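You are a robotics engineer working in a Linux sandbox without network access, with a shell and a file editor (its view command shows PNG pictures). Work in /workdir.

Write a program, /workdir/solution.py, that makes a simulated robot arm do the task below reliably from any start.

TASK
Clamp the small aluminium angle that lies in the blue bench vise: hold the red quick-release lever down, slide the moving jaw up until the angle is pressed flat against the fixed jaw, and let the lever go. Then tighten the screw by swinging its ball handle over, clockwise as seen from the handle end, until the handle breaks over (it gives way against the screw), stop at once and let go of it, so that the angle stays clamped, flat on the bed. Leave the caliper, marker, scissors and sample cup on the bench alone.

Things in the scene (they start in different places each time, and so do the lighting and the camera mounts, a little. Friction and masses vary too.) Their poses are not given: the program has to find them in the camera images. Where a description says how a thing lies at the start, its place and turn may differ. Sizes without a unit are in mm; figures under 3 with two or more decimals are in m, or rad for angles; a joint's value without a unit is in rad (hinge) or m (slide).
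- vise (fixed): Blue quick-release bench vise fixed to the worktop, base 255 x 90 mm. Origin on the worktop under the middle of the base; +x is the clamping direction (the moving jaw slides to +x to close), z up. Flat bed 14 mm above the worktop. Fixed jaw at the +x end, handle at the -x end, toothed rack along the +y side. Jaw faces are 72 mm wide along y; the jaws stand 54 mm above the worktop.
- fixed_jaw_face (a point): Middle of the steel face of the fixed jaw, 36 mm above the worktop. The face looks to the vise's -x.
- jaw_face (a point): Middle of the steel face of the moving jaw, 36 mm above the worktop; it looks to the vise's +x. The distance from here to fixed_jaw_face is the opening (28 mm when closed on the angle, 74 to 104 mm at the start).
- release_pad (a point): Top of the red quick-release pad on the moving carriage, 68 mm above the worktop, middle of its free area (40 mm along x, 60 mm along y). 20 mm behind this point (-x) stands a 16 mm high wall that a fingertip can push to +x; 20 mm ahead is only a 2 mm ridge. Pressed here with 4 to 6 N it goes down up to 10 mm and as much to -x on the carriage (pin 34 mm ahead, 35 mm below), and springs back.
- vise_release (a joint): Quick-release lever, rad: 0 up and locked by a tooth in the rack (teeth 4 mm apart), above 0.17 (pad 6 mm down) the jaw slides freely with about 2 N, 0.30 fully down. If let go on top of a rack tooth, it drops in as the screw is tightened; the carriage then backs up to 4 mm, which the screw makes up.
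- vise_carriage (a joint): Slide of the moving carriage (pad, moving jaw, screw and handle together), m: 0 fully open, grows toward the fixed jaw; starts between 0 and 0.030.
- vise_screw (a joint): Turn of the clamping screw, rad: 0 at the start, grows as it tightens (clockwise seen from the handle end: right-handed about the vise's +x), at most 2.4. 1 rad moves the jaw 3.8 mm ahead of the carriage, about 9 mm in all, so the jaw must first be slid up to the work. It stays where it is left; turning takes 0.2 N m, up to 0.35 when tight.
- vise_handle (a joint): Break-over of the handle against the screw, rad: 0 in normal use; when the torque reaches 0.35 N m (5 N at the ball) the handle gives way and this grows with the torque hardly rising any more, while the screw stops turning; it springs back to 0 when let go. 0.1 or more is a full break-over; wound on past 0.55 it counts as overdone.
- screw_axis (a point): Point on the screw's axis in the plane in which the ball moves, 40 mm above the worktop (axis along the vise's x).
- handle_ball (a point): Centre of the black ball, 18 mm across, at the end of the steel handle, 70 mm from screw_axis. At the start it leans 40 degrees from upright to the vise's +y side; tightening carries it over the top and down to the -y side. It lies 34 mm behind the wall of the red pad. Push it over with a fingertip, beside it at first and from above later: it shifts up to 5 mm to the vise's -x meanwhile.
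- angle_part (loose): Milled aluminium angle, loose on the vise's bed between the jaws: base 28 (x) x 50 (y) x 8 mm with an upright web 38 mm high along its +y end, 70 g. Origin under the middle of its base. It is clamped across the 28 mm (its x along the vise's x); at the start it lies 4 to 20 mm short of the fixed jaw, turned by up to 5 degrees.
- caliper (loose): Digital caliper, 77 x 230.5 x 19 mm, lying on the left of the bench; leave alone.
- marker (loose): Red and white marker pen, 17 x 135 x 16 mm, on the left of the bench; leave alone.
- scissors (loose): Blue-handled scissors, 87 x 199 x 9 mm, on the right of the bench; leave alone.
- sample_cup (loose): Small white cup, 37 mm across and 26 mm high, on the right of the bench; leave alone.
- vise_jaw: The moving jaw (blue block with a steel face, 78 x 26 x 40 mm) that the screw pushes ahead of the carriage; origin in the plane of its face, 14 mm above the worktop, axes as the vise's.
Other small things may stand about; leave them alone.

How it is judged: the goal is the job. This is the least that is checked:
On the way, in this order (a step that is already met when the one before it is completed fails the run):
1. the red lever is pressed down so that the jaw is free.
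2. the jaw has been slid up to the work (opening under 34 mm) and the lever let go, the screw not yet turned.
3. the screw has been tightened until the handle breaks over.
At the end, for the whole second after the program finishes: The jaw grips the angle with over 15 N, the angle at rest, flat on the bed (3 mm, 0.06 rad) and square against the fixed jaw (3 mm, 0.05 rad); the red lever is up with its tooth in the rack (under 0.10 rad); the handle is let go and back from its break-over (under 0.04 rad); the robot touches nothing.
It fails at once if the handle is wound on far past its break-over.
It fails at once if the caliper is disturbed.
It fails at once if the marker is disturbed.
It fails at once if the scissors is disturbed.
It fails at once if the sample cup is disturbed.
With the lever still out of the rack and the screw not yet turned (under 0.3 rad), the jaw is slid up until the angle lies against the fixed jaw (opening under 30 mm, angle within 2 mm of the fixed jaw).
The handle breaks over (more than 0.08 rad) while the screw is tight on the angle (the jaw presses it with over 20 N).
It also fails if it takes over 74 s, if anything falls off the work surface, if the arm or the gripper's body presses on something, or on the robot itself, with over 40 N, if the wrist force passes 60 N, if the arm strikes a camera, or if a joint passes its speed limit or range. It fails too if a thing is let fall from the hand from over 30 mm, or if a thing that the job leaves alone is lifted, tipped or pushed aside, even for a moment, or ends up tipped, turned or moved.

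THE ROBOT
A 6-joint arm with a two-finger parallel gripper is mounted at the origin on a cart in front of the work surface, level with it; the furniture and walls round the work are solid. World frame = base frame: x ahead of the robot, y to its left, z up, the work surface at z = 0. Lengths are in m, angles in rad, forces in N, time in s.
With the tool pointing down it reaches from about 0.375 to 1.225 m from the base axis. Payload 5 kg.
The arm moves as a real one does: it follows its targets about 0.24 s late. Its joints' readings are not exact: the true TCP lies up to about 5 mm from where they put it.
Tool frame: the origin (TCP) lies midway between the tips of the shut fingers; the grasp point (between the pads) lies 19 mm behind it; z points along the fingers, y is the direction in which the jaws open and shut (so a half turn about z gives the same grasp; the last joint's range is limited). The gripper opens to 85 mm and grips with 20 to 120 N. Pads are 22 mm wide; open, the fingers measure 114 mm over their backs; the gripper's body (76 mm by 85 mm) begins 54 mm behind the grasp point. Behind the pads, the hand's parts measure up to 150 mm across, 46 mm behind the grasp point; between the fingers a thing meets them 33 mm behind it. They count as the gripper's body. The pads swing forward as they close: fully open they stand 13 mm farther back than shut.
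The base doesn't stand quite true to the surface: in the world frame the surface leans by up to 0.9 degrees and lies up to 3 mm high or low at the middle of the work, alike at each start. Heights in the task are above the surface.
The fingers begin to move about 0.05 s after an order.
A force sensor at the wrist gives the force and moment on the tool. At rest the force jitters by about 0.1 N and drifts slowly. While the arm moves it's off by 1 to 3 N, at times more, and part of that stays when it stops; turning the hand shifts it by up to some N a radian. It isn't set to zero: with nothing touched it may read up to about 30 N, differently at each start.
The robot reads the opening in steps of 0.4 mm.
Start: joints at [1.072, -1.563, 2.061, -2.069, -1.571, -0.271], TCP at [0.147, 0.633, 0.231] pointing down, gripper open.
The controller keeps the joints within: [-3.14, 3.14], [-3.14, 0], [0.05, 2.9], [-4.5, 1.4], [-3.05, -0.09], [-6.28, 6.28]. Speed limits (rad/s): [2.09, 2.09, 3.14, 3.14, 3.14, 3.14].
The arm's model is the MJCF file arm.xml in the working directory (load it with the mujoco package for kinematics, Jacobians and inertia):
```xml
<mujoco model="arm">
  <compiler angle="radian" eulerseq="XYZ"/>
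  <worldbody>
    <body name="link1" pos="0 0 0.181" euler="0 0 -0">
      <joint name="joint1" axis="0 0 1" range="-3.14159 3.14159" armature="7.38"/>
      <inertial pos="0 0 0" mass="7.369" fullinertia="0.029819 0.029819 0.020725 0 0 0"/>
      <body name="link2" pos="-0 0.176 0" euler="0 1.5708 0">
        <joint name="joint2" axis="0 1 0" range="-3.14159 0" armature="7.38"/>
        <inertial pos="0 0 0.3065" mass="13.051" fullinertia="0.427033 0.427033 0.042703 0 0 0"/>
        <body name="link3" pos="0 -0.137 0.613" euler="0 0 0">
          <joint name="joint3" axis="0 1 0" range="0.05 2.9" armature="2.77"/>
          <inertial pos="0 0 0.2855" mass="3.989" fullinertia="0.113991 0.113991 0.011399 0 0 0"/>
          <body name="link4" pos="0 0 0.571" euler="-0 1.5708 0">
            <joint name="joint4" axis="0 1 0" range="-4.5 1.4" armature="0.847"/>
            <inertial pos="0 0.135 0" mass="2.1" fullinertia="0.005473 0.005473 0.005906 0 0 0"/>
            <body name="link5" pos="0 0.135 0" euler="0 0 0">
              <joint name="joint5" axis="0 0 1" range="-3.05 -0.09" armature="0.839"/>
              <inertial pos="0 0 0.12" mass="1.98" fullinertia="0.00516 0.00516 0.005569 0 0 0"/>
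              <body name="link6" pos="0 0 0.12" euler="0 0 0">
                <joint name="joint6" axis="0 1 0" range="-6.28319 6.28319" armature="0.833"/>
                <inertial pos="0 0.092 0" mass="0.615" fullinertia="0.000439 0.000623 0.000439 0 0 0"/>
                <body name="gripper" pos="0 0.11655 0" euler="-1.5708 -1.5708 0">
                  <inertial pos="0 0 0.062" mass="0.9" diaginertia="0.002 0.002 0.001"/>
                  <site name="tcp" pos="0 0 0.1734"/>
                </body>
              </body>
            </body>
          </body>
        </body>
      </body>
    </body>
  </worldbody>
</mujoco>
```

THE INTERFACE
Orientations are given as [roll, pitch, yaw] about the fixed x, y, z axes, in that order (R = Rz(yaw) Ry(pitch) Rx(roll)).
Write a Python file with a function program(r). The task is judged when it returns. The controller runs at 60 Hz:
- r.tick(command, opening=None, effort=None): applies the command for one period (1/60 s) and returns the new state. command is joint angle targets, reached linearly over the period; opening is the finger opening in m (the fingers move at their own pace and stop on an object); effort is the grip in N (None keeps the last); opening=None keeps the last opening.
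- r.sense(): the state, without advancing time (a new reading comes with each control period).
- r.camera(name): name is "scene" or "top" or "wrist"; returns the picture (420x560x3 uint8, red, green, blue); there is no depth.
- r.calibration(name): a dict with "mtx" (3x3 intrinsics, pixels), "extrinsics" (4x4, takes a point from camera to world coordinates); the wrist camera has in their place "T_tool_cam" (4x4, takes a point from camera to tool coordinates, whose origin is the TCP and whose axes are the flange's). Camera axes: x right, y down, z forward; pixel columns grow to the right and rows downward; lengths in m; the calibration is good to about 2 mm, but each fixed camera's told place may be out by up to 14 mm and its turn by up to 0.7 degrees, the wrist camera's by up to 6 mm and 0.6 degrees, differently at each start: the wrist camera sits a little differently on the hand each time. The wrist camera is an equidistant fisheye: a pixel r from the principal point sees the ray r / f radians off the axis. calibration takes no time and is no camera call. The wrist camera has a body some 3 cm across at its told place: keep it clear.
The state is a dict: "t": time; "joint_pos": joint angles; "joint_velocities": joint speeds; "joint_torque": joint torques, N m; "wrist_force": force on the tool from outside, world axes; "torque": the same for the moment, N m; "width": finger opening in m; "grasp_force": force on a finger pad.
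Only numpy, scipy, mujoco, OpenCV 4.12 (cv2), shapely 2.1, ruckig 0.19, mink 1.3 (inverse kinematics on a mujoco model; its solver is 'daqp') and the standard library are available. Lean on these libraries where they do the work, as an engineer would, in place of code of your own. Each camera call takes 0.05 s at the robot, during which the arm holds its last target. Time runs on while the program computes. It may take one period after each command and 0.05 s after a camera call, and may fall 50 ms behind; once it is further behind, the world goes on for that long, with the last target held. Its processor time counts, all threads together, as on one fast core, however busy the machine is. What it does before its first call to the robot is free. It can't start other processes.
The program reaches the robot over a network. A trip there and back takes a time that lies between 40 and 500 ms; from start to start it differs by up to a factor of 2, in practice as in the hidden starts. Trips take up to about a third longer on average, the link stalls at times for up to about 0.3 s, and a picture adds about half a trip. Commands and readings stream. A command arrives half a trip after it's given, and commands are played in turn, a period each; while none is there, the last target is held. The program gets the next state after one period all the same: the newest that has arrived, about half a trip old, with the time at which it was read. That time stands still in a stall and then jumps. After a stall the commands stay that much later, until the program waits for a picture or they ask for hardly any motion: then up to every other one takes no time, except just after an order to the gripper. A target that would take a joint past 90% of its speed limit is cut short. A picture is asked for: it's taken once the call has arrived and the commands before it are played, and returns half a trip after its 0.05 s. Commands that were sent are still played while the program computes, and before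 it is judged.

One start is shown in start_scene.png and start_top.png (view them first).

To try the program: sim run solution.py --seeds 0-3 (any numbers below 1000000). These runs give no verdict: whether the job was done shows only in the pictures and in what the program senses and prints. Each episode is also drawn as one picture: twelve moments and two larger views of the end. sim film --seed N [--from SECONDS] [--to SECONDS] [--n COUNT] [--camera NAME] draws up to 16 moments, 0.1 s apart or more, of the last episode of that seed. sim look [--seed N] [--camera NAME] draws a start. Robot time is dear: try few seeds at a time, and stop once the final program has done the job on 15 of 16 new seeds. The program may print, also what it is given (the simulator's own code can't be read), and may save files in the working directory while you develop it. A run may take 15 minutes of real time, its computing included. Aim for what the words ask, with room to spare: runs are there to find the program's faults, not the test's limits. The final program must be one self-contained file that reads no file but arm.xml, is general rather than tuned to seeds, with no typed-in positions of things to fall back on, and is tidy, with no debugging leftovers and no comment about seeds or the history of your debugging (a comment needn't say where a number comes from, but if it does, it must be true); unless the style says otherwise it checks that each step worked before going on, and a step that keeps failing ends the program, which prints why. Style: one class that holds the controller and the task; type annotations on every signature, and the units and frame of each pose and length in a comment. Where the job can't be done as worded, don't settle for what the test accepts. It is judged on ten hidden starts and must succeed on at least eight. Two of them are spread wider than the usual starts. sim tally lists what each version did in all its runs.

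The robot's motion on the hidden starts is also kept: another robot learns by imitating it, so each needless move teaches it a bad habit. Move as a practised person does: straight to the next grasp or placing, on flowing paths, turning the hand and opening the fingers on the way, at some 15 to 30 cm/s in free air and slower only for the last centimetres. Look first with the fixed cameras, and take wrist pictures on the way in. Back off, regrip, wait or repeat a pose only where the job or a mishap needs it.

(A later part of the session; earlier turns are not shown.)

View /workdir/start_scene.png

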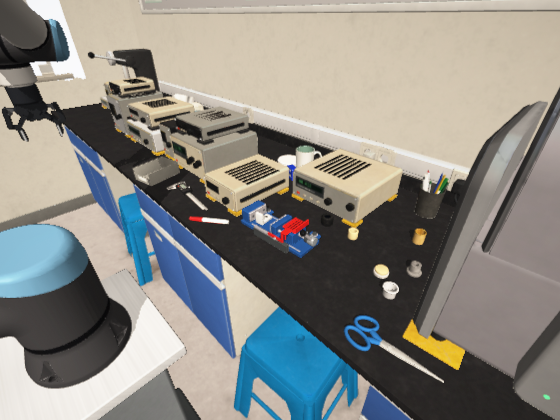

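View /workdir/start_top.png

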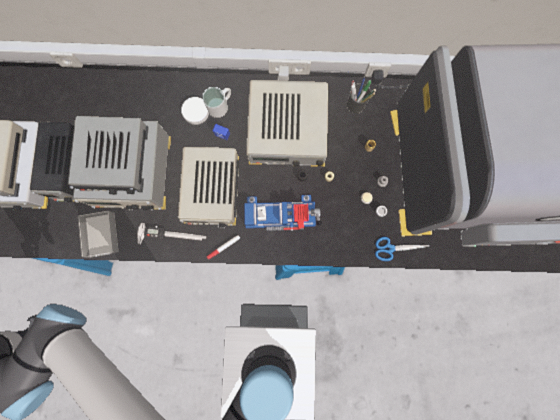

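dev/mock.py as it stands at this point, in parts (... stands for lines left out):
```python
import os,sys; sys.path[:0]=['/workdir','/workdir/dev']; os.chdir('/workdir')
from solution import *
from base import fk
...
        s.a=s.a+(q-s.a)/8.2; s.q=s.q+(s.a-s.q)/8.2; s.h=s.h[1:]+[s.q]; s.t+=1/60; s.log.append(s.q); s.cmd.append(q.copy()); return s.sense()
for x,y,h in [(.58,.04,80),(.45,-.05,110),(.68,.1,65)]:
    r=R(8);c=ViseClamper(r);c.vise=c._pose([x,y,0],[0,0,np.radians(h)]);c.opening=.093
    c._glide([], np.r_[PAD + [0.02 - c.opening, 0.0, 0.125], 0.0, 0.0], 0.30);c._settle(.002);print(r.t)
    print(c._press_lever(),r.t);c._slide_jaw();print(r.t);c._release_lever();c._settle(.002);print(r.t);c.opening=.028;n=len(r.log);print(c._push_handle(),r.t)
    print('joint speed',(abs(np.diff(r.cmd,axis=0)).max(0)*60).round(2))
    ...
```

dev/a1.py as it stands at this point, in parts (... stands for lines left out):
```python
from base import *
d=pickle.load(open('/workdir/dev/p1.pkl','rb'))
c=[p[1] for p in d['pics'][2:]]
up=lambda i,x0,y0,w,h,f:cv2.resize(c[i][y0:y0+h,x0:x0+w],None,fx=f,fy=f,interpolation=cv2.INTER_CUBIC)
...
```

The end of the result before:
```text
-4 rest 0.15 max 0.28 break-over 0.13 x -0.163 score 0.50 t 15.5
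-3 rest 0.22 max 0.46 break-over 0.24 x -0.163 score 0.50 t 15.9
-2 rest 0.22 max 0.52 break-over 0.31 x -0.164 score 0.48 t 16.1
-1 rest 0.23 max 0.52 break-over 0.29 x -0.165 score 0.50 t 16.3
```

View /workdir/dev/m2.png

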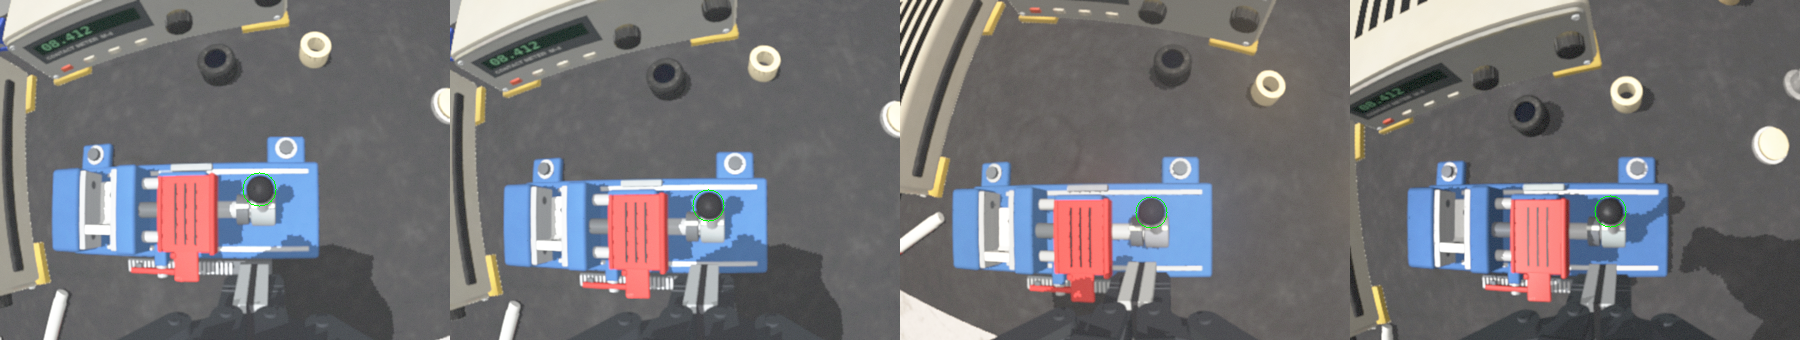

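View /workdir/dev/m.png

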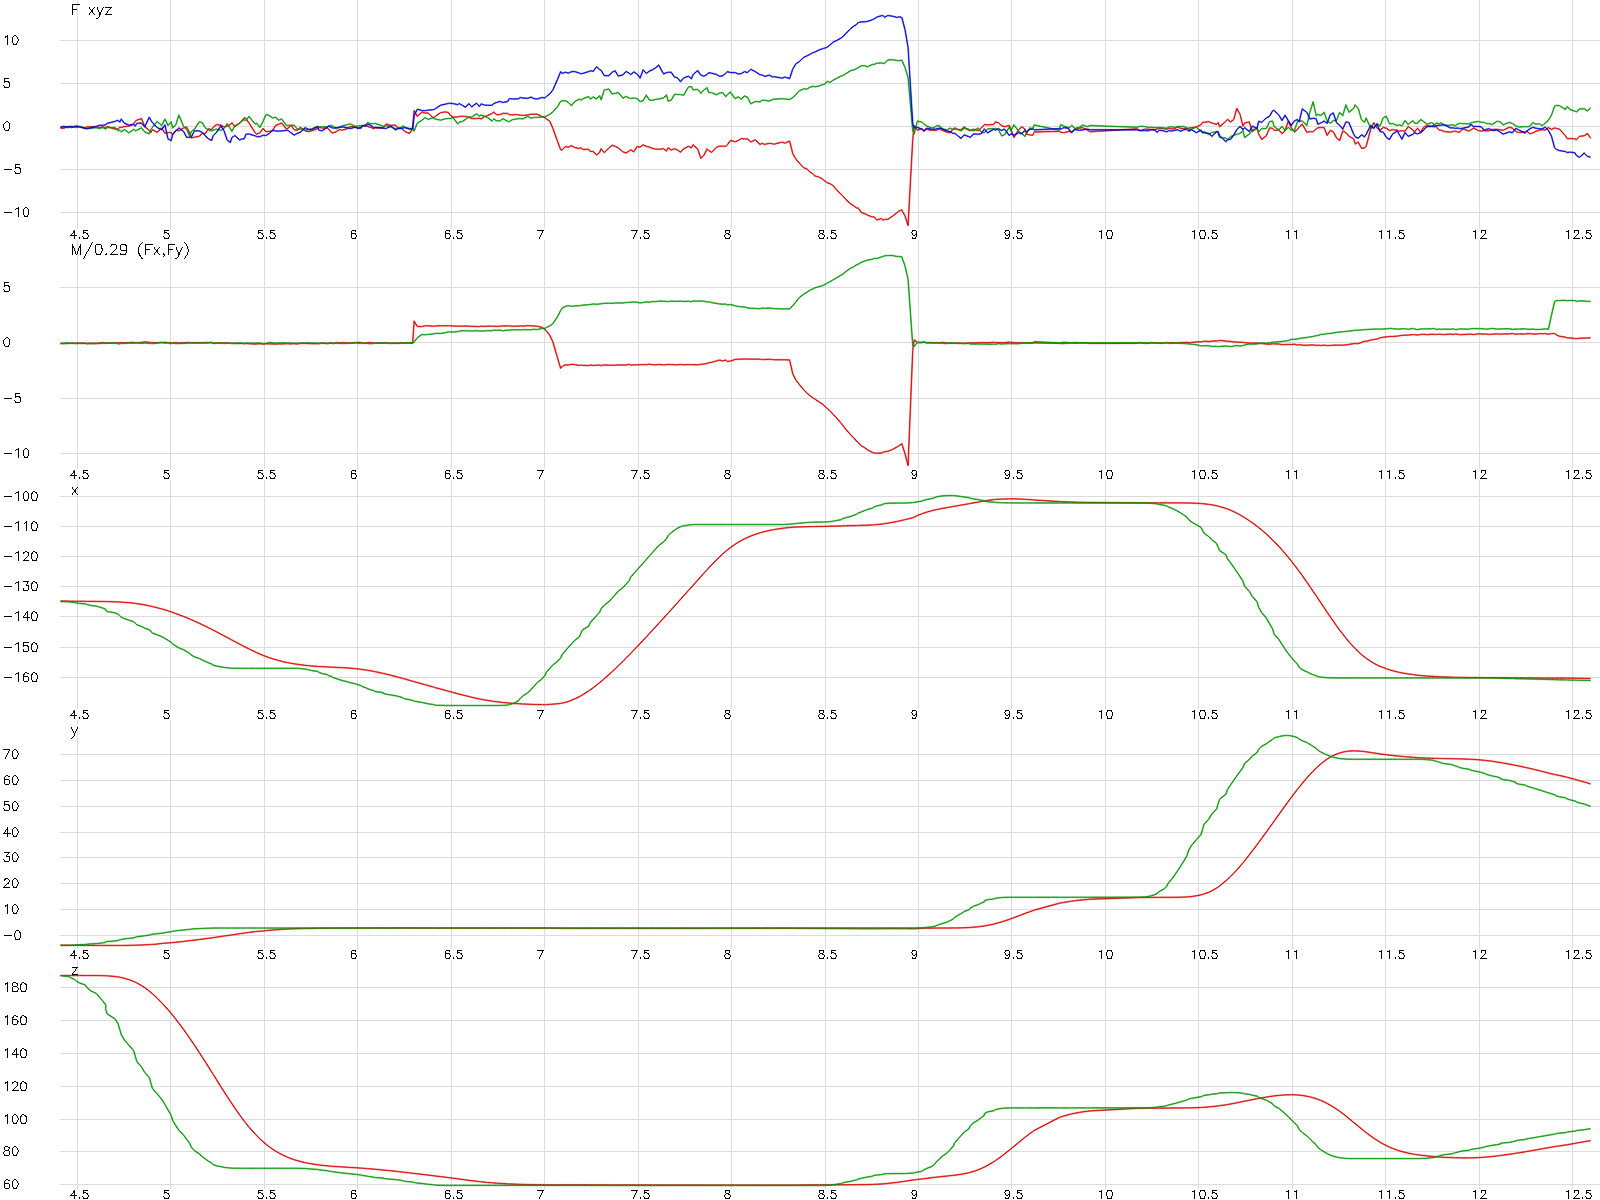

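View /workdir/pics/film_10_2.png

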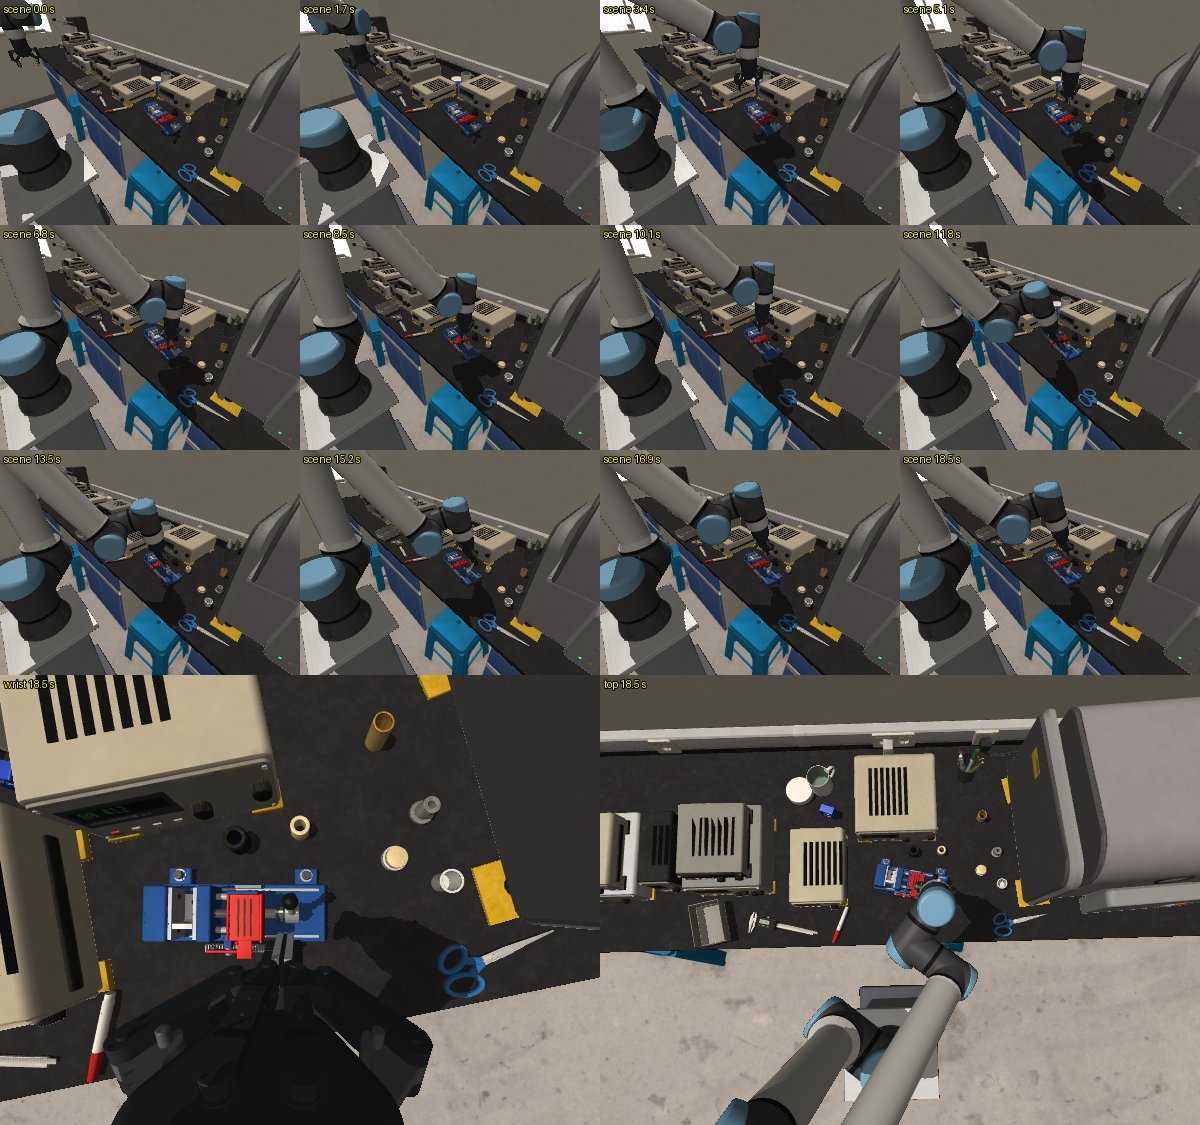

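```bash
cd /workdir; cat > solution.py <<'E'
"""Clamp the aluminium angle in the quick-release vise and tighten it to the break-over.

Lengths are in m, angles in rad and forces in N, unless a comment says otherwise.
World frame:    the arm's base frame, as the joint readings give it.
Vise frame:     origin on the worktop under the middle of the fixed jaw's face, +x the clamping
                direction, z up.
Carriage frame: the vise frame shifted along x to the moving jaw's face.
Tool frame:     origin at the TCP, z along the fingers, y the direction in which they open.
"""
from __future__ import annotations

import itertools
from typing import Any, Callable

import cv2
import mink
import mujoco
import numpy as np
import ruckig
from scipy.interpolate import BPoly
from scipy.ndimage import map_coordinates
from scipy.optimize import least_squares
from scipy.spatial.transform import Rotation

Array = np.ndarray
Path = Callable[[float], Array]           # distance along a path (m) -> world stance
MM = 1e-3
PERIOD = 1 / 60                           # s
BLUE, RED, BRIGHT = 0, 1, 2               # channels of a colour map

# The vise.
PAD = np.array([-0.0728, 0.004, 0.068])   # middle of the red pad, carriage frame (m)
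PIN = PAD + [0.034, 0.0, -0.035]          # the lever's pin, carriage frame (m)
AXIS = np.array([-0.1328, 0.0, 0.040])    # screw axis in the ball's plane, carriage frame (m)
PART_WIDTH = 0.028                        # opening when closed on the angle (m)
RACK_PITCH = 0.004                        # m
SCREW_LEAD = 0.0038                       # m per rad
SCREW_RANGE = 2.4                         # rad
HANDLE_LENGTH = 0.070                     # screw axis to the ball's centre (m)
BALL_RADIUS = 0.009                       # m
HANDLE_START = np.radians(-40)            # from upright, positive towards the vise's -y

# The hand.
TIP_EDGE = np.array([0.011, 0.0, 0.0])    # edge of the shut fingertips that works pad and ball, tool frame (m)
SENSOR = np.array([0.0, 0.0, -0.290])     # point about which the wrist moment is given, tool frame (m)
TURN_RATE = 1.8                           # fastest turn of the hand (rad/s)

# The job.
PAD_TOUCH = PAD + [0.009, 0.0, 0.0]       # where TIP_EDGE lands on the pad, carriage frame (m)
LEVER_RADIUS = np.linalg.norm(PAD_TOUCH - PIN)   # m
LEVER_DOWN = 0.25                         # between free (0.17) and the lever's stop (0.30)
SEATED_OPENING = 0.0293                   # widest opening that counts as slid up to the angle (m)
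PUSH_LEAN = np.radians(20)                # an upright finger would jam on the ball, which has to rise at first
TIGHT_FORCE = 4.4                         # at the ball, between turning (2.9 N) and breaking over (5 N)
FOLLOW_THROUGH = 0.35                     # swing past TIGHT_FORCE: about 0.1 to tighten, the rest to break over (rad)
ATTEMPTS = 3


class ViseClamper:
    """The arm's controller and the clamping task.

    A stance is the TCP's x, y, z (m), the heading of the tool's x and the lean of the hand towards
    the tool's -x (rad). It is in the vise frame unless it is called a world stance.
    """

    def __init__(self, robot: Any) -> None:
        self.robot = robot
        self.state = robot.sense()
        model = mujoco.MjModel.from_xml_path("arm.xml")
        self.measured = mink.Configuration(model)
        self.commanded = mink.Configuration(model, self.state["joint_pos"])
        self.tcp_task = mink.FrameTask("tcp", "site", position_cost=1.0, orientation_cost=1.0)
        self.timing = ruckig.Ruckig(1, PERIOD)
        self.along = ruckig.InputParameter(1)            # distance commanded along the current path (m)
        self.along.max_acceleration, self.along.max_jerk = [0.7], [6.0]
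        self.step = ruckig.OutputParameter(1)
        tool = self._tool_pose()
        self.stance = np.r_[tool[:3, 3], np.arctan2(tool[1, 0], tool[0, 0]), 0.0]   # commanded world stance
        self.grip: float | None = None                   # commanded finger opening (m)
        self.tare = np.zeros(6)                          # wrist force (N) and moment (N m) untouched, world axes
        wrist = robot.calibration("wrist")
        self.wrist_mtx = wrist["mtx"]                    # pixels
        self.camera_mount = wrist["T_tool_cam"]          # wrist camera frame -> tool frame (m)
        self.vise = np.eye(4)                            # vise frame -> world frame (m)
        self.opening = 0.0                               # between the vise's jaws (m)
        self.lever = 0.0                                 # how far the lever rests below fully up (rad)
        self.handle = HANDLE_START                       # how far the screw has taken the handle (rad)

    # ------------------------------------------------------------------ geometry

    @staticmethod
    def _pose(shift: Array, turn: Array) -> Array:
        """4x4 pose from a translation (m) and a rotation vector (rad), both in the parent frame."""
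        pose = np.eye(4)
        pose[:3, :3] = Rotation.from_rotvec(turn).as_matrix()
        pose[:3, 3] = shift
        return pose

    @staticmethod
    def _apply(pose: Array, points: Array) -> Array:
        """Points (..., 3; m) taken from a 4x4 pose's own frame to its parent frame."""
        return points @ pose[:3, :3].T + pose[:3, 3]

    @staticmethod
    def _swing(points: Array, lever: float) -> Array:
        """Where points of the lever (carriage frame, m) go when it is pressed down by `lever` (rad)."""
        c, s = np.cos(lever), np.sin(lever)
        return (points - PIN) @ np.array([[c, 0, s], [0, 1, 0], [-s, 0, c]]) + PIN

    @staticmethod
    def _spoke(angle: float) -> Array:
        """Unit vector along the handle (vise frame) when it stands at `angle` (rad)."""
        return np.array([0.0, -np.sin(angle), np.cos(angle)])

    def _tool_pose(self) -> Array:
        """Measured pose, tool frame -> world frame (m)."""
        self.measured.update(self.state["joint_pos"])
        return self.measured.get_transform_frame_to_world("tcp", "site").as_matrix()

    def _tip_edge(self) -> Array:
        """Measured place of TIP_EDGE, vise frame (m)."""
        return self._apply(np.linalg.inv(self.vise) @ self._tool_pose(), TIP_EDGE)

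    def _to_world(self, point: Array, heading: float = 0.0, lean: float = 0.0) -> Array:
        """World stance with the TCP at `point` (vise frame, m), `heading` (rad) from the vise's x."""
        return np.r_[self._apply(self.vise, point), np.arctan2(self.vise[1, 0], self.vise[0, 0]) + heading, lean]

    # ------------------------------------------------------------------ what the vise and the fingers look like

    @staticmethod
    def _colour_patches() -> tuple[Array, Array, Array, Array]:
        """Where the vise is blue or red and where it is not: points (m; in the carriage frame if they
        ride on the carriage, else in the vise frame), whether they ride, channel and weight."""
        patches = [  # x values, y values, z (mm), rides, channel, weight
            ((11, 22, 34), (-33, -11, 11, 33), 53, 0, BLUE, 1.0),        # fixed jaw
            ((-65, -55), (-28, 0, 28), 14, 0, BLUE, 0.5),                # bed
            ((3,), (-30, -10, 10, 30), 52, 0, BLUE, -0.5),               # fixed jaw's steel plate
            ((46,), (-30, 0, 30), 30, 0, BLUE, -0.5),                    # beyond the fixed jaw
            ((-150, -100, -50, -15), (-51, 51), 12, 0, BLUE, -0.5),      # beside the base
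            ((-22, -11), (-33, -11, 11, 33), 53, 1, BLUE, 0.5),          # moving jaw
            ((-3,), (-30, -10, 10, 30), 52, 1, BLUE, -0.5),              # moving jaw's steel plate
            ((-92, -77, -69, -54), (-22, -5, 13, 30), 68, 1, RED, 1.0),  # pad
            ((-87, -73, -59), (-31,), 68, 1, RED, -0.3),                 # beside the pad
            ((-44,), (-20, 0, 20), 66, 1, RED, -0.3),                    # ahead of the pad
        ]
        rows = np.array([(x * MM, y * MM, z * MM, rides, channel, weight / (len(xs) * len(ys)))
                         for xs, ys, z, rides, channel, weight in patches for x in xs for y in ys])
        return rows[:, :3], rows[:, 3], rows[:, 4], rows[:, 5]

    @staticmethod
    def _edge(start: tuple, end: tuple, rising: tuple, channel: int, count: int) -> Array:
        """Edge rows along a line from `start` to `end` (mm, in the frame of the thing modelled).
        A row is a point (m), the edge's tangent, the direction in which the colour rises, and its channel."""
        tangent = np.subtract(end, start) / np.linalg.norm(np.subtract(end, start))
        return np.c_[np.linspace(start, end, count) * MM, np.tile([*tangent, *rising, channel], (count, 1))]

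    def _finger_edges(self) -> Array:
        """Edge rows round the grey flanks of the fully open fingers (tool frame)."""
        rows = []
        for side in (1, -1):
            rows += [self._edge((11, 44.1 * side, -23), (11, 44.1 * side, -47), (0, side, 0), BRIGHT, 10),
                     self._edge((11, 49.6 * side, -29), (11, 49.6 * side, -47), (0, -side, 0), BRIGHT, 10),
                     self._edge((11, 45.5 * side, -17.4), (11, 48 * side, -17.4), (0, 0, -1), BRIGHT, 4)]
        return np.vstack(rows)

    def _vise_edges(self) -> tuple[Array, Array, Array]:
        """Edge rows of the vise's body (vise frame), its moving jaw and its lever (carriage frame)."""
        body = [self._edge((6.6, -30, 51.2), (6.6, 30, 51.2), (1, 0, 0), BLUE, 14),       # back of the steel plate
                self._edge((40.2, -30, 51.6), (40.2, 30, 51.6), (-1, 0, 0), BLUE, 8)]     # far side of the jaw
        if self.opening > 0.06:
            for y, z, rising in ((33.4, 15.4, -1), (38.7, 15.4, 1), (45.3, 12.9, -1)):    # rails, sides of the base
                body += [self._edge((-15, y * side, z), (15 - self.opening / MM, y * side, z),
                                    (0, rising * side, 0), BLUE, 8) for side in (1, -1)]
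        for x, angle in itertools.product((16.0, -185.4), np.radians(np.arange(0, 360, 24))):   # bolt washers
            c, s = np.cos(angle), np.sin(angle)
            body.append([(x + 10.7 * c) * MM, (-59.3 + 10.7 * s) * MM, 8.9 * MM, -s, c, 0, c, s, 0, BLUE])
        jaw = self._edge((-6.6, -30, 51.2), (-6.6, 30, 51.2), (-1, 0, 0), BLUE, 14)       # back of the steel plate
        lever = [self._edge((-88, -25.8, 67.7), (-56, -25.8, 67.7), (0, 1, 0), RED, 8),   # side of the pad
                 self._edge((-49.8, -20, 65.2), (-49.8, 28, 65.2), (-1, 0, 0), RED, 8),   # front of the pad
                 self._edge((-98.5, -20, 83.8), (-98.5, 28, 83.8), (1, 0, 0), RED, 8)]    # top of the wall
        for x, side in itertools.product((-80.9, -72.8, -64.7), (1, -1)):                 # grooves in the pad
            lever.append(self._edge((x + 0.85 * side, -16, 68), (x + 0.85 * side, 24, 68), (side, 0, 0), RED, 4))
        return np.vstack(body), jaw, np.vstack(lever)

    # ------------------------------------------------------------------ vision

    @staticmethod
    def _colour_maps(picture: Array) -> Array:
        """Blueness, redness (both ratios, so that shadows hardly show) and brightness, each 0..1."""
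        red, green, blue = cv2.split(cv2.GaussianBlur(picture.astype(np.float32), (0, 0), 0.6))
        tint = (blue - red) / (blue + red + 20)
        return np.stack([np.maximum(tint, 0), np.maximum(-tint, 0), np.sqrt(green / 255)])

    @staticmethod
    def _sample(maps: Array, channel: Array, pixels: Array) -> Array:
        """Colour map values at pixels (..., 2); NaN outside the picture."""
        layer = np.broadcast_to(channel, pixels.shape[:-1])
        return map_coordinates(maps, [layer, pixels[..., 1], pixels[..., 0]], order=1, cval=np.nan)

    def _project(self, to_camera: Array, points: Array, pinhole: Array | None = None) -> Array:
        """Pixels of points (..., 3; m) in the frame that `to_camera` takes to the camera frame.
        The camera is the wrist's fisheye, unless the intrinsics of a `pinhole` camera are given."""
        points = self._apply(to_camera, points)
        if pinhole is not None:
            return points[..., :2] / points[..., 2:] * pinhole[0, 0] + pinhole[:2, 2]
        radius = np.linalg.norm(points[..., :2], axis=-1, keepdims=True) + 1e-12
        off_axis = np.arctan2(radius, points[..., 2:])
        return points[..., :2] / radius * off_axis * self.wrist_mtx[0, 0] + self.wrist_mtx[:2, 2]

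    def _match_vise(self, maps: Array, camera: Array, pinhole: Array | None = None) -> bool:
        """Place the vise to a few mm by trying it, at every heading, round each red spot in the picture;
        True if it was found. `camera`: camera frame -> world frame (m)."""
        points, rides, channel, weight = self._colour_patches()
        to_camera = np.linalg.inv(camera)
        mtx = self.wrist_mtx if pinhole is None else pinhole

        def score(trials: Array) -> Array:
            """Rows of trials: the pad's x and y (world frame, m), heading (rad), opening (m)."""
            pad_x, pad_y, heading, opening = trials.T[..., None]
            x, y = points[:, 0] + (1 - rides) * opening - PAD[0], points[:, 1] - PAD[1]
            c, s = np.cos(heading), np.sin(heading)
            world = np.stack(np.broadcast_arrays(pad_x + c * x - s * y, pad_y + s * x + c * y, points[:, 2]), -1)
            return np.nan_to_num(self._sample(maps, channel, self._project(to_camera, world, pinhole))) @ weight

        red = cv2.morphologyEx((maps[RED] > 0.3).astype(np.uint8), cv2.MORPH_CLOSE, np.ones((3, 3)))
        _, _, stats, centres = cv2.connectedComponentsWithStats(red)
        guesses = []
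        for spot in 1 + np.argsort(-stats[1:, cv2.CC_STAT_AREA])[:4]:
            ray = (centres[spot] - mtx[:2, 2]) / mtx[0, 0]
            off_axis = np.linalg.norm(ray) + 1e-9
            ray = camera[:3, :3] @ np.append(ray, off_axis / np.tan(off_axis) if pinhole is None else 1.0)
            pad = camera[:3, 3] + ray * (PAD[2] - camera[2, 3]) / ray[2]
            guesses += itertools.product(pad[:1], pad[1:2], np.radians(np.arange(-180, 180, 4)), (0.075, 0.09, 0.105))
        if not guesses:
            return False
        trials = np.array(guesses)
        grid = np.array(list(itertools.product(range(-2, 3), repeat=4))) * [0.005, 0.005, 0.04, 0.006]
        for fineness in (1, 2, 4):
            trials = trials[score(trials).argmax()] + grid / fineness
        scores = score(trials)
        if scores.max() < 0.7:
            return False
        pad_x, pad_y, heading, self.opening = trials[scores.argmax()]
        self.vise = (self._pose(np.array([pad_x, pad_y, 0.0]), np.array([0.0, 0.0, heading]))
                     @ self._pose(np.array([self.opening - PAD[0], -PAD[1], 0.0]), np.zeros(3)))
        return True

    def _contrast(self, maps: Array, edges: Array, points: Array, to_camera: Array) -> Array:
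        """Mean rise in colour across `edges` in a wrist picture, for trial places `points`
        (..., edges, 3; m) in the frame that `to_camera` takes to the camera frame."""
        high, low = (self._sample(maps, edges[:, 9], self._project(to_camera, points + side * MM * edges[:, 6:9]))
                     for side in (1, -1))
        return np.clip(np.nan_to_num(high - low), 0, 0.25).mean(-1)

    def _fit_edges(self, maps: Array, project: Callable[[Array, Array], Array], edges: Array,
                   doubt: Array) -> tuple[Array, float]:
        """The change in a model's parameters (standard deviations `doubt`) that lays its `edges` on the
        picture's, and the share of them that was found. project(change, points) gives pixels."""
        points, tangent, rising, channel = edges[:, :3], edges[:, 3:6], edges[:, 6:9], edges[:, 9:10]
        change = np.zeros(len(doubt))
        for reach in (5.0, 3.0, 2.0):   # of the search across each edge (pixels)
            pixels = project(change, points)
            along = project(change, points + tangent * MM) - pixels
            normal = along[:, ::-1] * [-1, 1] / np.linalg.norm(along, axis=1, keepdims=True)
            normal *= np.sign(np.sum(normal * (project(change, points + rising * MM) - pixels), 1))[:, None]
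            offsets = np.arange(-reach - 0.75, reach + 0.76, 0.25)
            profile = self._sample(maps, channel, pixels[:, None] + offsets[:, None] * normal[:, None])
            slope, offsets = np.nan_to_num(profile[:, 6:] - profile[:, :-6]), offsets[3:-3]
            peak, strength = offsets[slope.argmax(1)], slope.max(1)
            crest = np.maximum(slope - 0.7 * strength[:, None], 0) * (abs(offsets - peak[:, None]) < 1.6)
            seen = pixels + normal * (crest @ offsets / (crest.sum(1) + 1e-9))[:, None]
            found = (strength > 0.07) & (abs(peak) < reach)

            def misses(trial: Array) -> Array:
                """Distances across the edges from the model to the picture (pixels)."""
                return np.sum((project(trial, points) - seen) * normal, 1)

            def residuals(trial: Array) -> Array:
                """Cauchy loss on the edges, so that false ones count little, and a plain one on the prior."""
                miss, softness = misses(trial)[found] / 0.4, reach - 1
                return np.append(np.sign(miss) * softness * np.sqrt(np.log1p((miss / softness) ** 2)), trial / doubt)

            change = least_squares(residuals, change, x_scale=doubt, method="lm", ftol=1e-3).x
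        return change, float(np.mean(found & (abs(misses(change)) < 1.0)))

    def _calibrate_on_fingers(self, maps: Array) -> bool:
        """Correct the wrist camera's told mount from where it sees the open fingers; True if it saw them."""
        edges = self._finger_edges()
        told = np.linalg.inv(self.robot.calibration("wrist")["T_tool_cam"])
        shifts = np.array(list(itertools.product(np.arange(-9, 9.1, 1.5) * MM, repeat=3)))   # tool frame (m)
        shift = shifts[self._contrast(maps, edges, edges[:, :3] + shifts[:, None], told).argmax()]

        def to_camera(change: Array) -> Array:
            """Tool frame -> camera frame (m)."""
            return self._pose(change[:3], change[3:]) @ told @ self._pose(shift, np.zeros(3))

        def project(change: Array, points: Array) -> Array:
            return self._project(to_camera(change), points)

        best, share = self._fit_edges(maps, project, edges, np.array([0.004] * 3 + [0.003] * 3))
        self.camera_mount = np.linalg.inv(to_camera(best))
        return share > 0.6

    def _scan_carriage(self, maps: Array) -> None:
        """Find the opening and the lever angle roughly in a wrist picture, the vise's pose being known."""
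        _, jaw, lever = self._vise_edges()
        to_camera = np.linalg.inv(self._tool_pose() @ self.camera_mount) @ self.vise
        openings, angles = np.arange(0.026, 0.11, MM), np.arange(0.0, 0.19, 0.02)
        swung = np.array([np.vstack([jaw[:, :3], self._swing(lever[:, :3], angle)]) for angle in angles])
        trials = swung - openings[:, None, None, None] * [1, 0, 0]   # vise frame (m)
        scores = self._contrast(maps, np.vstack([jaw, lever]), trials, to_camera)
        row, column = np.unravel_index(scores.argmax(), scores.shape)
        self.opening, self.lever = openings[row], angles[column]

    def _fit_vise(self, maps: Array, doubt: Array) -> bool:
        """Refine the vise's pose, opening and lever angle from a wrist picture; True if the model fits.
        `doubt`: in the shift (m) and turn (rad) in the vise frame, the opening (m) and the lever (rad)."""
        body, jaw, lever = self._vise_edges()
        to_camera = np.linalg.inv(self._tool_pose() @ self.camera_mount) @ self.vise

        def project(change: Array, points: Array) -> Array:
            points = points.copy()
            points[-len(lever):] = self._swing(points[-len(lever):], self.lever + change[7])
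            points[len(body):, 0] -= self.opening + change[6]
            return self._project(to_camera @ self._pose(change[:3], change[3:6]), points)

        best, share = self._fit_edges(maps, project, np.vstack([body, jaw, lever]), doubt)
        self.vise = self.vise @ self._pose(best[:3], best[3:6])
        self.opening += best[6]
        self.lever += best[7]
        return share > 0.75

    # ------------------------------------------------------------------ motion and touch

    def _command(self, stance: Array) -> None:
        """Command a world stance for one period."""
        self.stance = stance
        self.tcp_task.set_target(mink.SE3.from_rotation_and_translation(
            mink.SO3.from_rpy_radians(np.pi, -stance[4], stance[3]), stance[:3]))
        for _ in range(2):
            velocity = mink.solve_ik(self.commanded, [self.tcp_task], PERIOD, "daqp", damping=1e-9, limits=[])
            self.commanded.integrate_inplace(velocity, PERIOD)
        self.state = self.robot.tick(self.commanded.q, self.grip)

    def _start_path(self) -> None:
        """Begin a new path. The arm's own lag rounds off the corner between two paths."""
        self.along.current_position = self.along.target_position = [0.0]
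        self.along.current_velocity = self.along.current_acceleration = [0.0]

    def _advance(self, path: Path, goal: float, speed: float) -> bool:
        """Go one period along `path` towards the distance `goal` (m) at up to `speed` (m/s); True once there."""
        self.along.target_position, self.along.max_velocity = [goal], [speed]
        result = self.timing.update(self.along, self.step)
        self.step.pass_to_input(self.along)
        self._command(path(self.step.new_position[0]))
        return result == ruckig.Result.Finished

    def _feel(self, path: Path, goal: float, speed: float, reached: float, lead: float) -> bool:
        """Like _advance, but the command runs no more than `lead` (m) ahead of the distance that the arm
        is known to have `reached` (m), which bounds the overshoot however late the readings come."""
        allowed = max(reached + lead, self.along.target_position[0])
        return self._advance(path, min(goal, allowed), speed) and goal <= allowed

    def _follow(self, path: Path, length: float, speed: float) -> None:
        """Command the whole `length` (m) of a path at up to `speed` (m/s)."""
        self._start_path()
        while not self._advance(path, length, speed):
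            pass

    def _glide(self, via: list[Array], end: Array, speed: float) -> None:
        """Move on a Bezier curve with control points `via` (vise frame, m) to the world stance `end`,
        turning the hand on the way, at up to `speed` (m/s)."""
        start = self.stance
        controls = np.array([start[:3], *(self._apply(self.vise, point) for point in via), end[:3]])
        curve, knots = BPoly(controls[:, None], [0, 1]), np.linspace(0, 1, 200)
        distances = np.r_[0, np.cumsum(np.linalg.norm(np.diff(curve(knots), axis=0), axis=1))]
        length = max(distances[-1], 1e-6)

        def path(distance: float) -> Array:
            turned = start[3:] + (end[3:] - start[3:]) * distance / length
            return np.r_[curve(np.interp(distance, distances, knots)), turned]

        self._follow(path, length, min(speed, TURN_RATE * length / (abs(end[3] - start[3]) + 1e-6)))

    def _lag(self) -> float:
        """Distance from the measured TCP to the commanded one (m)."""
        return float(np.linalg.norm(self._tool_pose()[:3, 3] - self.stance[:3]))

    def _arrive(self, tolerance: float) -> None:
        """Hold the command until the lagging TCP has come within `tolerance` (m) of it."""
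        deadline = self.state["t"] + 2.0
        while self._lag() > tolerance and self.state["t"] < deadline:
            self._command(self.stance)

    def _wrench(self) -> Array:
        """Wrist force (N) and moment (N m) as read, world axes."""
        return np.r_[self.state["wrist_force"], self.state["torque"]]

    def _force(self) -> Array:
        """Force on TIP_EDGE (N, vise frame). The moment, much the steadier reading, gives the part
        across the hand, and the force reading the part along it."""
        wrench = self._wrench() - self.tare
        arm = self._tool_pose()[:3, :3] @ (TIP_EDGE - SENSOR)
        return (arm * (arm @ wrench[:3]) + np.cross(wrench[3:], arm)) / (arm @ arm) @ self.vise[:3, :3]

    def _wrist_picture(self) -> Array:
        """Colour maps of a wrist picture, taken as the arm arrives; the force sensor is zeroed meanwhile."""
        self._arrive(0.002)
        picture = self.robot.camera("wrist")
        self.state = self.robot.sense()
        self.tare = self._wrench()
        return self._colour_maps(picture)

    # ------------------------------------------------------------------ the task

    def find_vise(self) -> None:
        """Place the vise roughly from a fixed camera."""
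        for name in ("top", "scene"):
            camera = self.robot.calibration(name)
            if self._match_vise(self._colour_maps(self.robot.camera(name)), camera["extrinsics"], camera["mtx"]):
                return
        raise RuntimeError("the fixed cameras do not show the vise")

    def measure_vise(self) -> None:
        """Move in over the red pad and place the vise exactly, relative to the fingers, from a wrist picture."""
        doubt = np.array([0.005, 0.005, 0.005, 0.01, 0.01, 0.05, 0.005, 0.001])
        for attempt in range(ATTEMPTS):
            self._glide([], self._to_world(PAD + [0.02 - self.opening, 0.0, 0.125 - 0.02 * attempt]), 0.30)
            maps = self._wrist_picture()
            if self._calibrate_on_fingers(maps) and self._match_vise(maps, self._tool_pose() @ self.camera_mount):
                self._fit_vise(maps, doubt)
                self._scan_carriage(maps)   # a fit from the rough start can settle on the wrong groove
                self.lever = 0.0
                if self._fit_vise(maps, doubt):
                    return
        raise RuntimeError("the wrist camera cannot make out the vise and the fingers")

    def _press_lever(self) -> bool:
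        """Bring the shut fingers onto the pad and follow its arc down; True if the lever was felt to go down."""
        run_in = 0.006                                   # from the start of the slow stroke to the pad as seen (m)
        at_rest = self._swing(PAD_TOUCH, self.lever)     # carriage frame (m)
        direction = np.cross(at_rest - PIN, [0.0, 1.0, 0.0]) / LEVER_RADIUS
        start = at_rest - [self.opening + TIP_EDGE[0], 0.0, 0.0] - run_in * direction   # TCP, vise frame (m)
        clear, touch = -run_in, run_in                   # along the stroke: last felt free, and on the pad (m)
        touched = False

        def path(distance: float) -> Array:
            swung = self._swing(PAD_TOUCH, self.lever + max(distance - touch, 0.0) / LEVER_RADIUS)
            return self._to_world(start + min(distance, touch) * direction + swung - at_rest)

        self.grip = 0.0
        self._glide([start + [0.008, 0.0, 0.015]], path(0.0), 0.20)
        self._start_path()
        deadline = self.state["t"] + 4.0
        while self.state["t"] < deadline and np.linalg.norm(force := self._force()) < 20.0:
            reached = (self._tip_edge()[2] - start[2]) / direction[2]
            if not touched and -force @ direction > 1.5 and reached > -0.003:
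                touch, touched = float(np.clip(run_in, clear, reached)), True   # a stall can hide the very moment
            elif not touched:
                clear, touch = reached, float(np.clip(reached, run_in, 2.5 * run_in))
            goal = touch + LEVER_RADIUS * (LEVER_DOWN - self.lever)
            if self._feel(path, goal, 0.025, reached, lead=0.010) and self._lag() < 0.002:
                if touched:   # what the touch shows to be wrong in height lies in the camera's mount
                    error = (touch - run_in) * direction[2]
                    self.vise[2, 3] += error
                    self.camera_mount[2, 3] -= error
                return touched and force[2] > 1.5
        return False

    def _slide_jaw(self) -> bool:
        """Drag the carriage by the pressed pad, briskly up to the angle and then gently on;
        True if it was felt to stop there."""
        start = self.stance
        forward = np.r_[self.vise[:3, 0], 0.0, 0.0]
        travel = self.opening - PART_WIDTH + 0.001       # with what the pad and the arm give (m)

        def path(distance: float) -> Array:
            return start + distance * forward

        self._start_path()
        deadline = self.state["t"] + 6.0
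        while self.state["t"] < deadline:
            reached = (self._tool_pose()[:3, 3] - start[:3]) @ forward[:3]
            if -self._force()[0] > 5.5:
                return reached > travel - 0.003
            self._advance(path, np.clip(reached + 0.0015, travel, travel + 0.005), 0.07)
        return False

    def _release_lever(self) -> None:
        """Let the pad rise nearly along its arc, so that the jaw stays up while the push eases, and lift off."""
        down = self._apply(np.linalg.inv(self.vise), self.stance[:3])   # TCP, vise frame (m)
        stroke = LEVER_RADIUS * LEVER_DOWN                              # m

        def place(distance: float) -> Array:
            """TCP, vise frame (m)."""
            rise = self._swing(PAD_TOUCH, LEVER_DOWN - distance / LEVER_RADIUS) - self._swing(PAD_TOUCH, LEVER_DOWN)
            return down + rise * [0.8, 1.0, 1.0]

        def path(distance: float) -> Array:
            return self._to_world(place(distance))

        self._follow(path, stroke, 0.04)
        self._glide([place(stroke) + [0.005, 0.0, 0.010]], self._to_world(place(stroke) + [0.0, 0.012, 0.040]), 0.15)

    def close_jaw(self) -> None:
        """Hold the lever down, slide the jaw up to the angle, let go, and see that it stayed there."""
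        for _ in range(ATTEMPTS):
            felt = self._press_lever() and self._slide_jaw()
            self._release_lever()
            maps = self._wrist_picture()
            known = self.vise
            self._scan_carriage(maps)
            if not self._fit_vise(maps, np.array([0.001, 0.001, 0.001, 0.002, 0.002, 0.003, 0.002, 0.03])):
                if not felt:
                    raise RuntimeError("the jaw was neither felt nor seen to reach the angle")
                self.vise, self.opening = known, PART_WIDTH
                print("jaw felt to stop on the angle, though the picture is unclear")
                return
            print(f"jaw slid to an opening of {self.opening / MM:.1f} mm")
            if self.opening < SEATED_OPENING:
                return
        raise RuntimeError("the jaw does not stay up against the angle")

    def _push_handle(self) -> bool:
        """Push the ball round with the fingertips' flat narrow side until the handle breaks over, and let go;
        True if it did. TIP_EDGE circles the screw just behind the ball, so it hardly has to slip on it."""
        run_in = 0.010                                   # gap to the ball at the start of the push (m)
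        axis = AXIS - [self.opening, 0.0, 0.0]           # vise frame (m)
        radius = np.hypot(HANDLE_LENGTH, BALL_RADIUS)    # of TIP_EDGE's circle (m)
        trail = np.arctan2(BALL_RADIUS, HANDLE_LENGTH)   # of TIP_EDGE behind the ball's centre (rad)
        first = self.handle - run_in / radius            # handle angle that belongs to the path's start (rad)
        to_tcp = TIP_EDGE[0] * np.array([0.0, np.cos(PUSH_LEAN), -np.sin(PUSH_LEAN)])   # vise frame (m)

        def place(distance: float) -> Array:
            """TCP, vise frame (m). It gives way to -x as the carriage backs up into the rack:
            holding the ball there would load the screw and leave the clamp weaker."""
            angle = first + distance / radius
            shift = [0.001 - np.clip(SCREW_LEAD * (angle - HANDLE_START), 0.0, RACK_PITCH), 0.0, 0.0]
            return axis + shift + radius * self._spoke(angle - trail) + to_tcp

        def path(distance: float) -> Array:
            return self._to_world(place(distance), -np.pi / 2, PUSH_LEAN)

        self._glide([place(0.0) + [0.035, 0.015, 0.05], place(0.0) + [0.0, 0.022, 0.035]], path(0.0), 0.15)
        self._arrive(0.003)
        self._start_path()
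        untouched, recent = [], []
        tight_at = None                                  # distance along the path where the screw got tight (m)
        last_touch = run_in + 0.020                      # distance at which the ball was last felt, or is overdue (m)
        broke_over = False
        deadline = self.state["t"] + 15.0
        while self.state["t"] < deadline:
            edge = self._tip_edge() - axis
            angle = np.arctan2(-edge[1], edge[2]) + trail
            reached = radius * (angle - first)
            if reached < run_in / 2:
                untouched.append(self._wrench())
                self.tare = np.median(untouched[-15:], axis=0)
            force = self._force()
            if not recent or self.state["t"] > recent[-1][0]:
                recent = recent[-6:] + [(self.state["t"], reached, -force @ self._spoke(angle + np.pi / 2))]
            _, felt_at, push = np.median(recent, axis=0)
            if push > 1.5:
                last_touch = felt_at
            if 1.5 < push < TIGHT_FORCE - 0.6:
                self.handle, tight_at = angle, None
            elif push > TIGHT_FORCE and tight_at is None:
                tight_at = felt_at
            if np.linalg.norm(force) > 25.0 or felt_at > last_touch + 0.005:   # jammed, or off the ball
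                break
            goal = radius * (HANDLE_START + SCREW_RANGE - first) if tight_at is None else tight_at + radius * FOLLOW_THROUGH
            if self._feel(path, goal, 0.03, reached, lead=0.022) and self._lag() < 0.005:
                broke_over = tight_at is not None and push < 2 * TIGHT_FORCE   # it moved on with no more force
                break
        end = self.along.current_position[0]
        back = place(end) - 0.04 * self._spoke(first + end / radius + np.pi / 2)   # TCP, vise frame (m)
        self._glide([back], self._to_world(back + [0.0, 0.0, 0.04], -np.pi / 2, PUSH_LEAN), 0.15)
        return broke_over

    def tighten(self) -> None:
        """Swing the handle over until it breaks over, and come clear of it."""
        for _ in range(ATTEMPTS):
            if self._push_handle():
                self._arrive(0.005)
                if np.linalg.norm(self._force()) > 6.0:
                    raise RuntimeError("the hand has not come clear of the handle")
                print("the handle broke over: the angle is clamped")
                return
        raise RuntimeError("the handle was not felt to break over")


def program(r: Any) -> None:
    """Do the job, or stop and say why not."""
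    clamper = ViseClamper(r)
    try:
        clamper.find_vise()
        clamper.measure_vise()
        clamper.close_jaw()
        clamper.tighten()
    except RuntimeError as reason:
        print(f"stopped: {reason}")
E
cat > dev/t4.py <<'E'
import os,sys,time,pickle; sys.path[:0]=['/workdir','/workdir/dev']; os.chdir('/workdir')
from solution import *
from base import load,fk
rng=np.random.default_rng(0)
shares=[];f=ViseClamper._fit_edges
def g(s,*a):
    o=f(s,*a);shares.append(round(o[1],2));return o
ViseClamper._fit_edges=g
for k in range(-int(sys.argv[1]),0):
    d=load(k);P=d['pics'];ref=None
    for trial in range(int(sys.argv[2])):
        T=d['cal']['wrist']['T_tool_cam']@ViseClamper._pose(rng.uniform(-.002,.002,3)*(trial>0),rng.uniform(-.004,.004,3)*(trial>0))
        gain=rng.uniform(.5,1.4)*rng.uniform(.88,1.12,3) if trial else 1
        im=lambda i:np.clip(P[i][1]*gain+rng.normal(0,2,P[i][1].shape)*(trial>0),0,255).astype('u1')
        class R:
            def sense(s): return P[1][2]
            def calibration(s,n): return dict(d['cal'][n],T_tool_cam=T)
            def camera(s,n): return im(0 if n=='top' else 1)
        c=ViseClamper(R());c._glide=lambda *a:0;c._arrive=lambda *a:0;shares.clear();t=time.time()
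        try: c.find_vise();c.measure_vise()
        except RuntimeError as e: print(k,gain,e);continue
        p=c._apply(c.vise,PAD-[c.opening,0,0]);ref=p if ref is None else ref;w=c.opening;t=time.time()-t
        c.state=P[2][2];m=c._colour_maps(im(2));c._scan_carriage(m);ok=c._fit_vise(m,np.array([0.001, 0.001, 0.001, 0.002, 0.002, 0.003, 0.002, 0.03]))
        print(k,np.round(gain,2),((p-ref)*1e3).round(1),round(w*1e3,1),ok,round(c.opening*1e3,1),shares,round(t,2))
d=pickle.load(open('dev/p1.pkl','rb'));print('scene',c._match_vise(c._colour_maps(d['pics'][1][1]),d['cal']['scene']['extrinsics'],d['cal']['scene']['mtx']),c.vise[:3,3],c.opening)
E
python dev/t4.py 3 7; sed -i 's/_settle/_arrive/g; s/np.r_\[PAD + \[0.02 - c.opening, 0.0, 0.125\], 0.0, 0.0\]/c._to_world(PAD + [0.02 - c.opening, 0.0, 0.125])/' dev/mock.py; python dev/mock.py | head -6
```

```text
-3 1 [0. 0. 0.] 91.1 True 28.0 [1.0, 0.95, 0.95, 0.96] 0.25
-3 [1.2  1.19 1.07] [-0.1  0.3  0.1] 91.3 True 28.1 [1.0, 0.95, 0.95, 0.96] 0.24
-3 [1.15 1.24 1.35] [-0.3  0.6 -0.1] 90.7 True 27.6 [1.0, 0.95, 0.95, 0.96] 0.24
-3 [0.92 0.86 0.81] [-0.2  0.   0.1] 91.3 True 28.1 [1.0, 0.95, 0.95, 0.96] 0.24
-3 [0.73 0.82 0.82] [-0.4  0.4 -0.1] 91.2 True 27.9 [1.0, 0.95, 0.95, 0.96] 0.24
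-3 [1.18 1.23 1.32] [0.1 0.6 0. ] 90.8 True 27.6 [1.0, 0.95, 0.95, 0.96] 0.24
-3 [1.16 1.35 1.35] [ 0.2 -0.4 -0. ] 90.7 True 27.6 [1.0, 0.95, 0.95, 0.96] 0.21
-2 1 [0. 0. 0.] 95.2 True 27.8 [1.0, 0.95, 0.95, 0.96] 0.16
-2 [0.74 0.75 0.7 ] [-0.3 -0.7  0. ] 95.2 True 27.9 [0.98, 0.96, 0.96, 0.96] 0.17
-2 [1.04 1.   1.12] [-0.4 -0.4  0. ] 95.2 True 27.8 [1.0, 0.95, 0.95, 0.96] 0.21
-2 [1.12 0.94 1.13] [0.1 0.5 0. ] 95.2 True 27.9 [1.0, 0.89, 0.89, 0.96] 0.17
-2 [1.2  0.97 1.1 ] [-0.1  0.5  0.1] 95.4 True 28.1 [1.0, 0.85, 0.85, 0.96] 0.17
-2 [0.91 0.98 0.94] [0.4 0.1 0. ] 95.2 True 27.8 [1.0, 0.96, 0.96, 0.96] 0.17
-2 [0.86 0.95 1.02] [-0.2 -0.4 -0.1] 95.2 True 27.8 [1.0, 0.96, 0.96, 0.96] 0.17
-1 1 [0. 0. 0.] 87.0 True 28.3 [1.0, 1.0, 1.0, 0.96] 0.18
-1 [0.56 0.63 0.63] [ 0.1 -0.2 -0.1] 87.0 True 28.3 [1.0, 1.0, 1.0, 0.96] 0.15
-1 [1.14 1.28 1.22] [ 0.3 -0.   0. ] 86.9 True 28.2 [1.0, 1.0, 1.0, 0.96] 0.18
-1 [1.23 1.17 1.15] [ 0.1 -0.6 -0. ] 87.1 True 28.4 [1.0, 0.98, 0.98, 0.96] 0.15
-1 [1.23 1.16 1.34] [-0.3 -0.3 -0. ] 86.8 True 28.1 [1.0, 0.99, 0.99, 0.96] 0.16
-1 [0.98 0.98 1.03] [ 0.3 -0.4  0. ] 87.0 True 28.3 [1.0, 1.0, 1.0, 0.96] 0.16
-1 [1.04 1.04 1.01] [-0.3 -0.5  0. ] 87.1 True 28.3 [1.0, 1.0, 1.0, 0.96] 0.15
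scene True [0.58743682 0.04022644 0.        ] 0.08549999999999999
3.866666666666658
False 6.649999999999982
12.650000000000208
14.150000000000283
False 18.066666666666922
joint speed [0.72 0.54 0.47 1.42 0.4  1.89]
```

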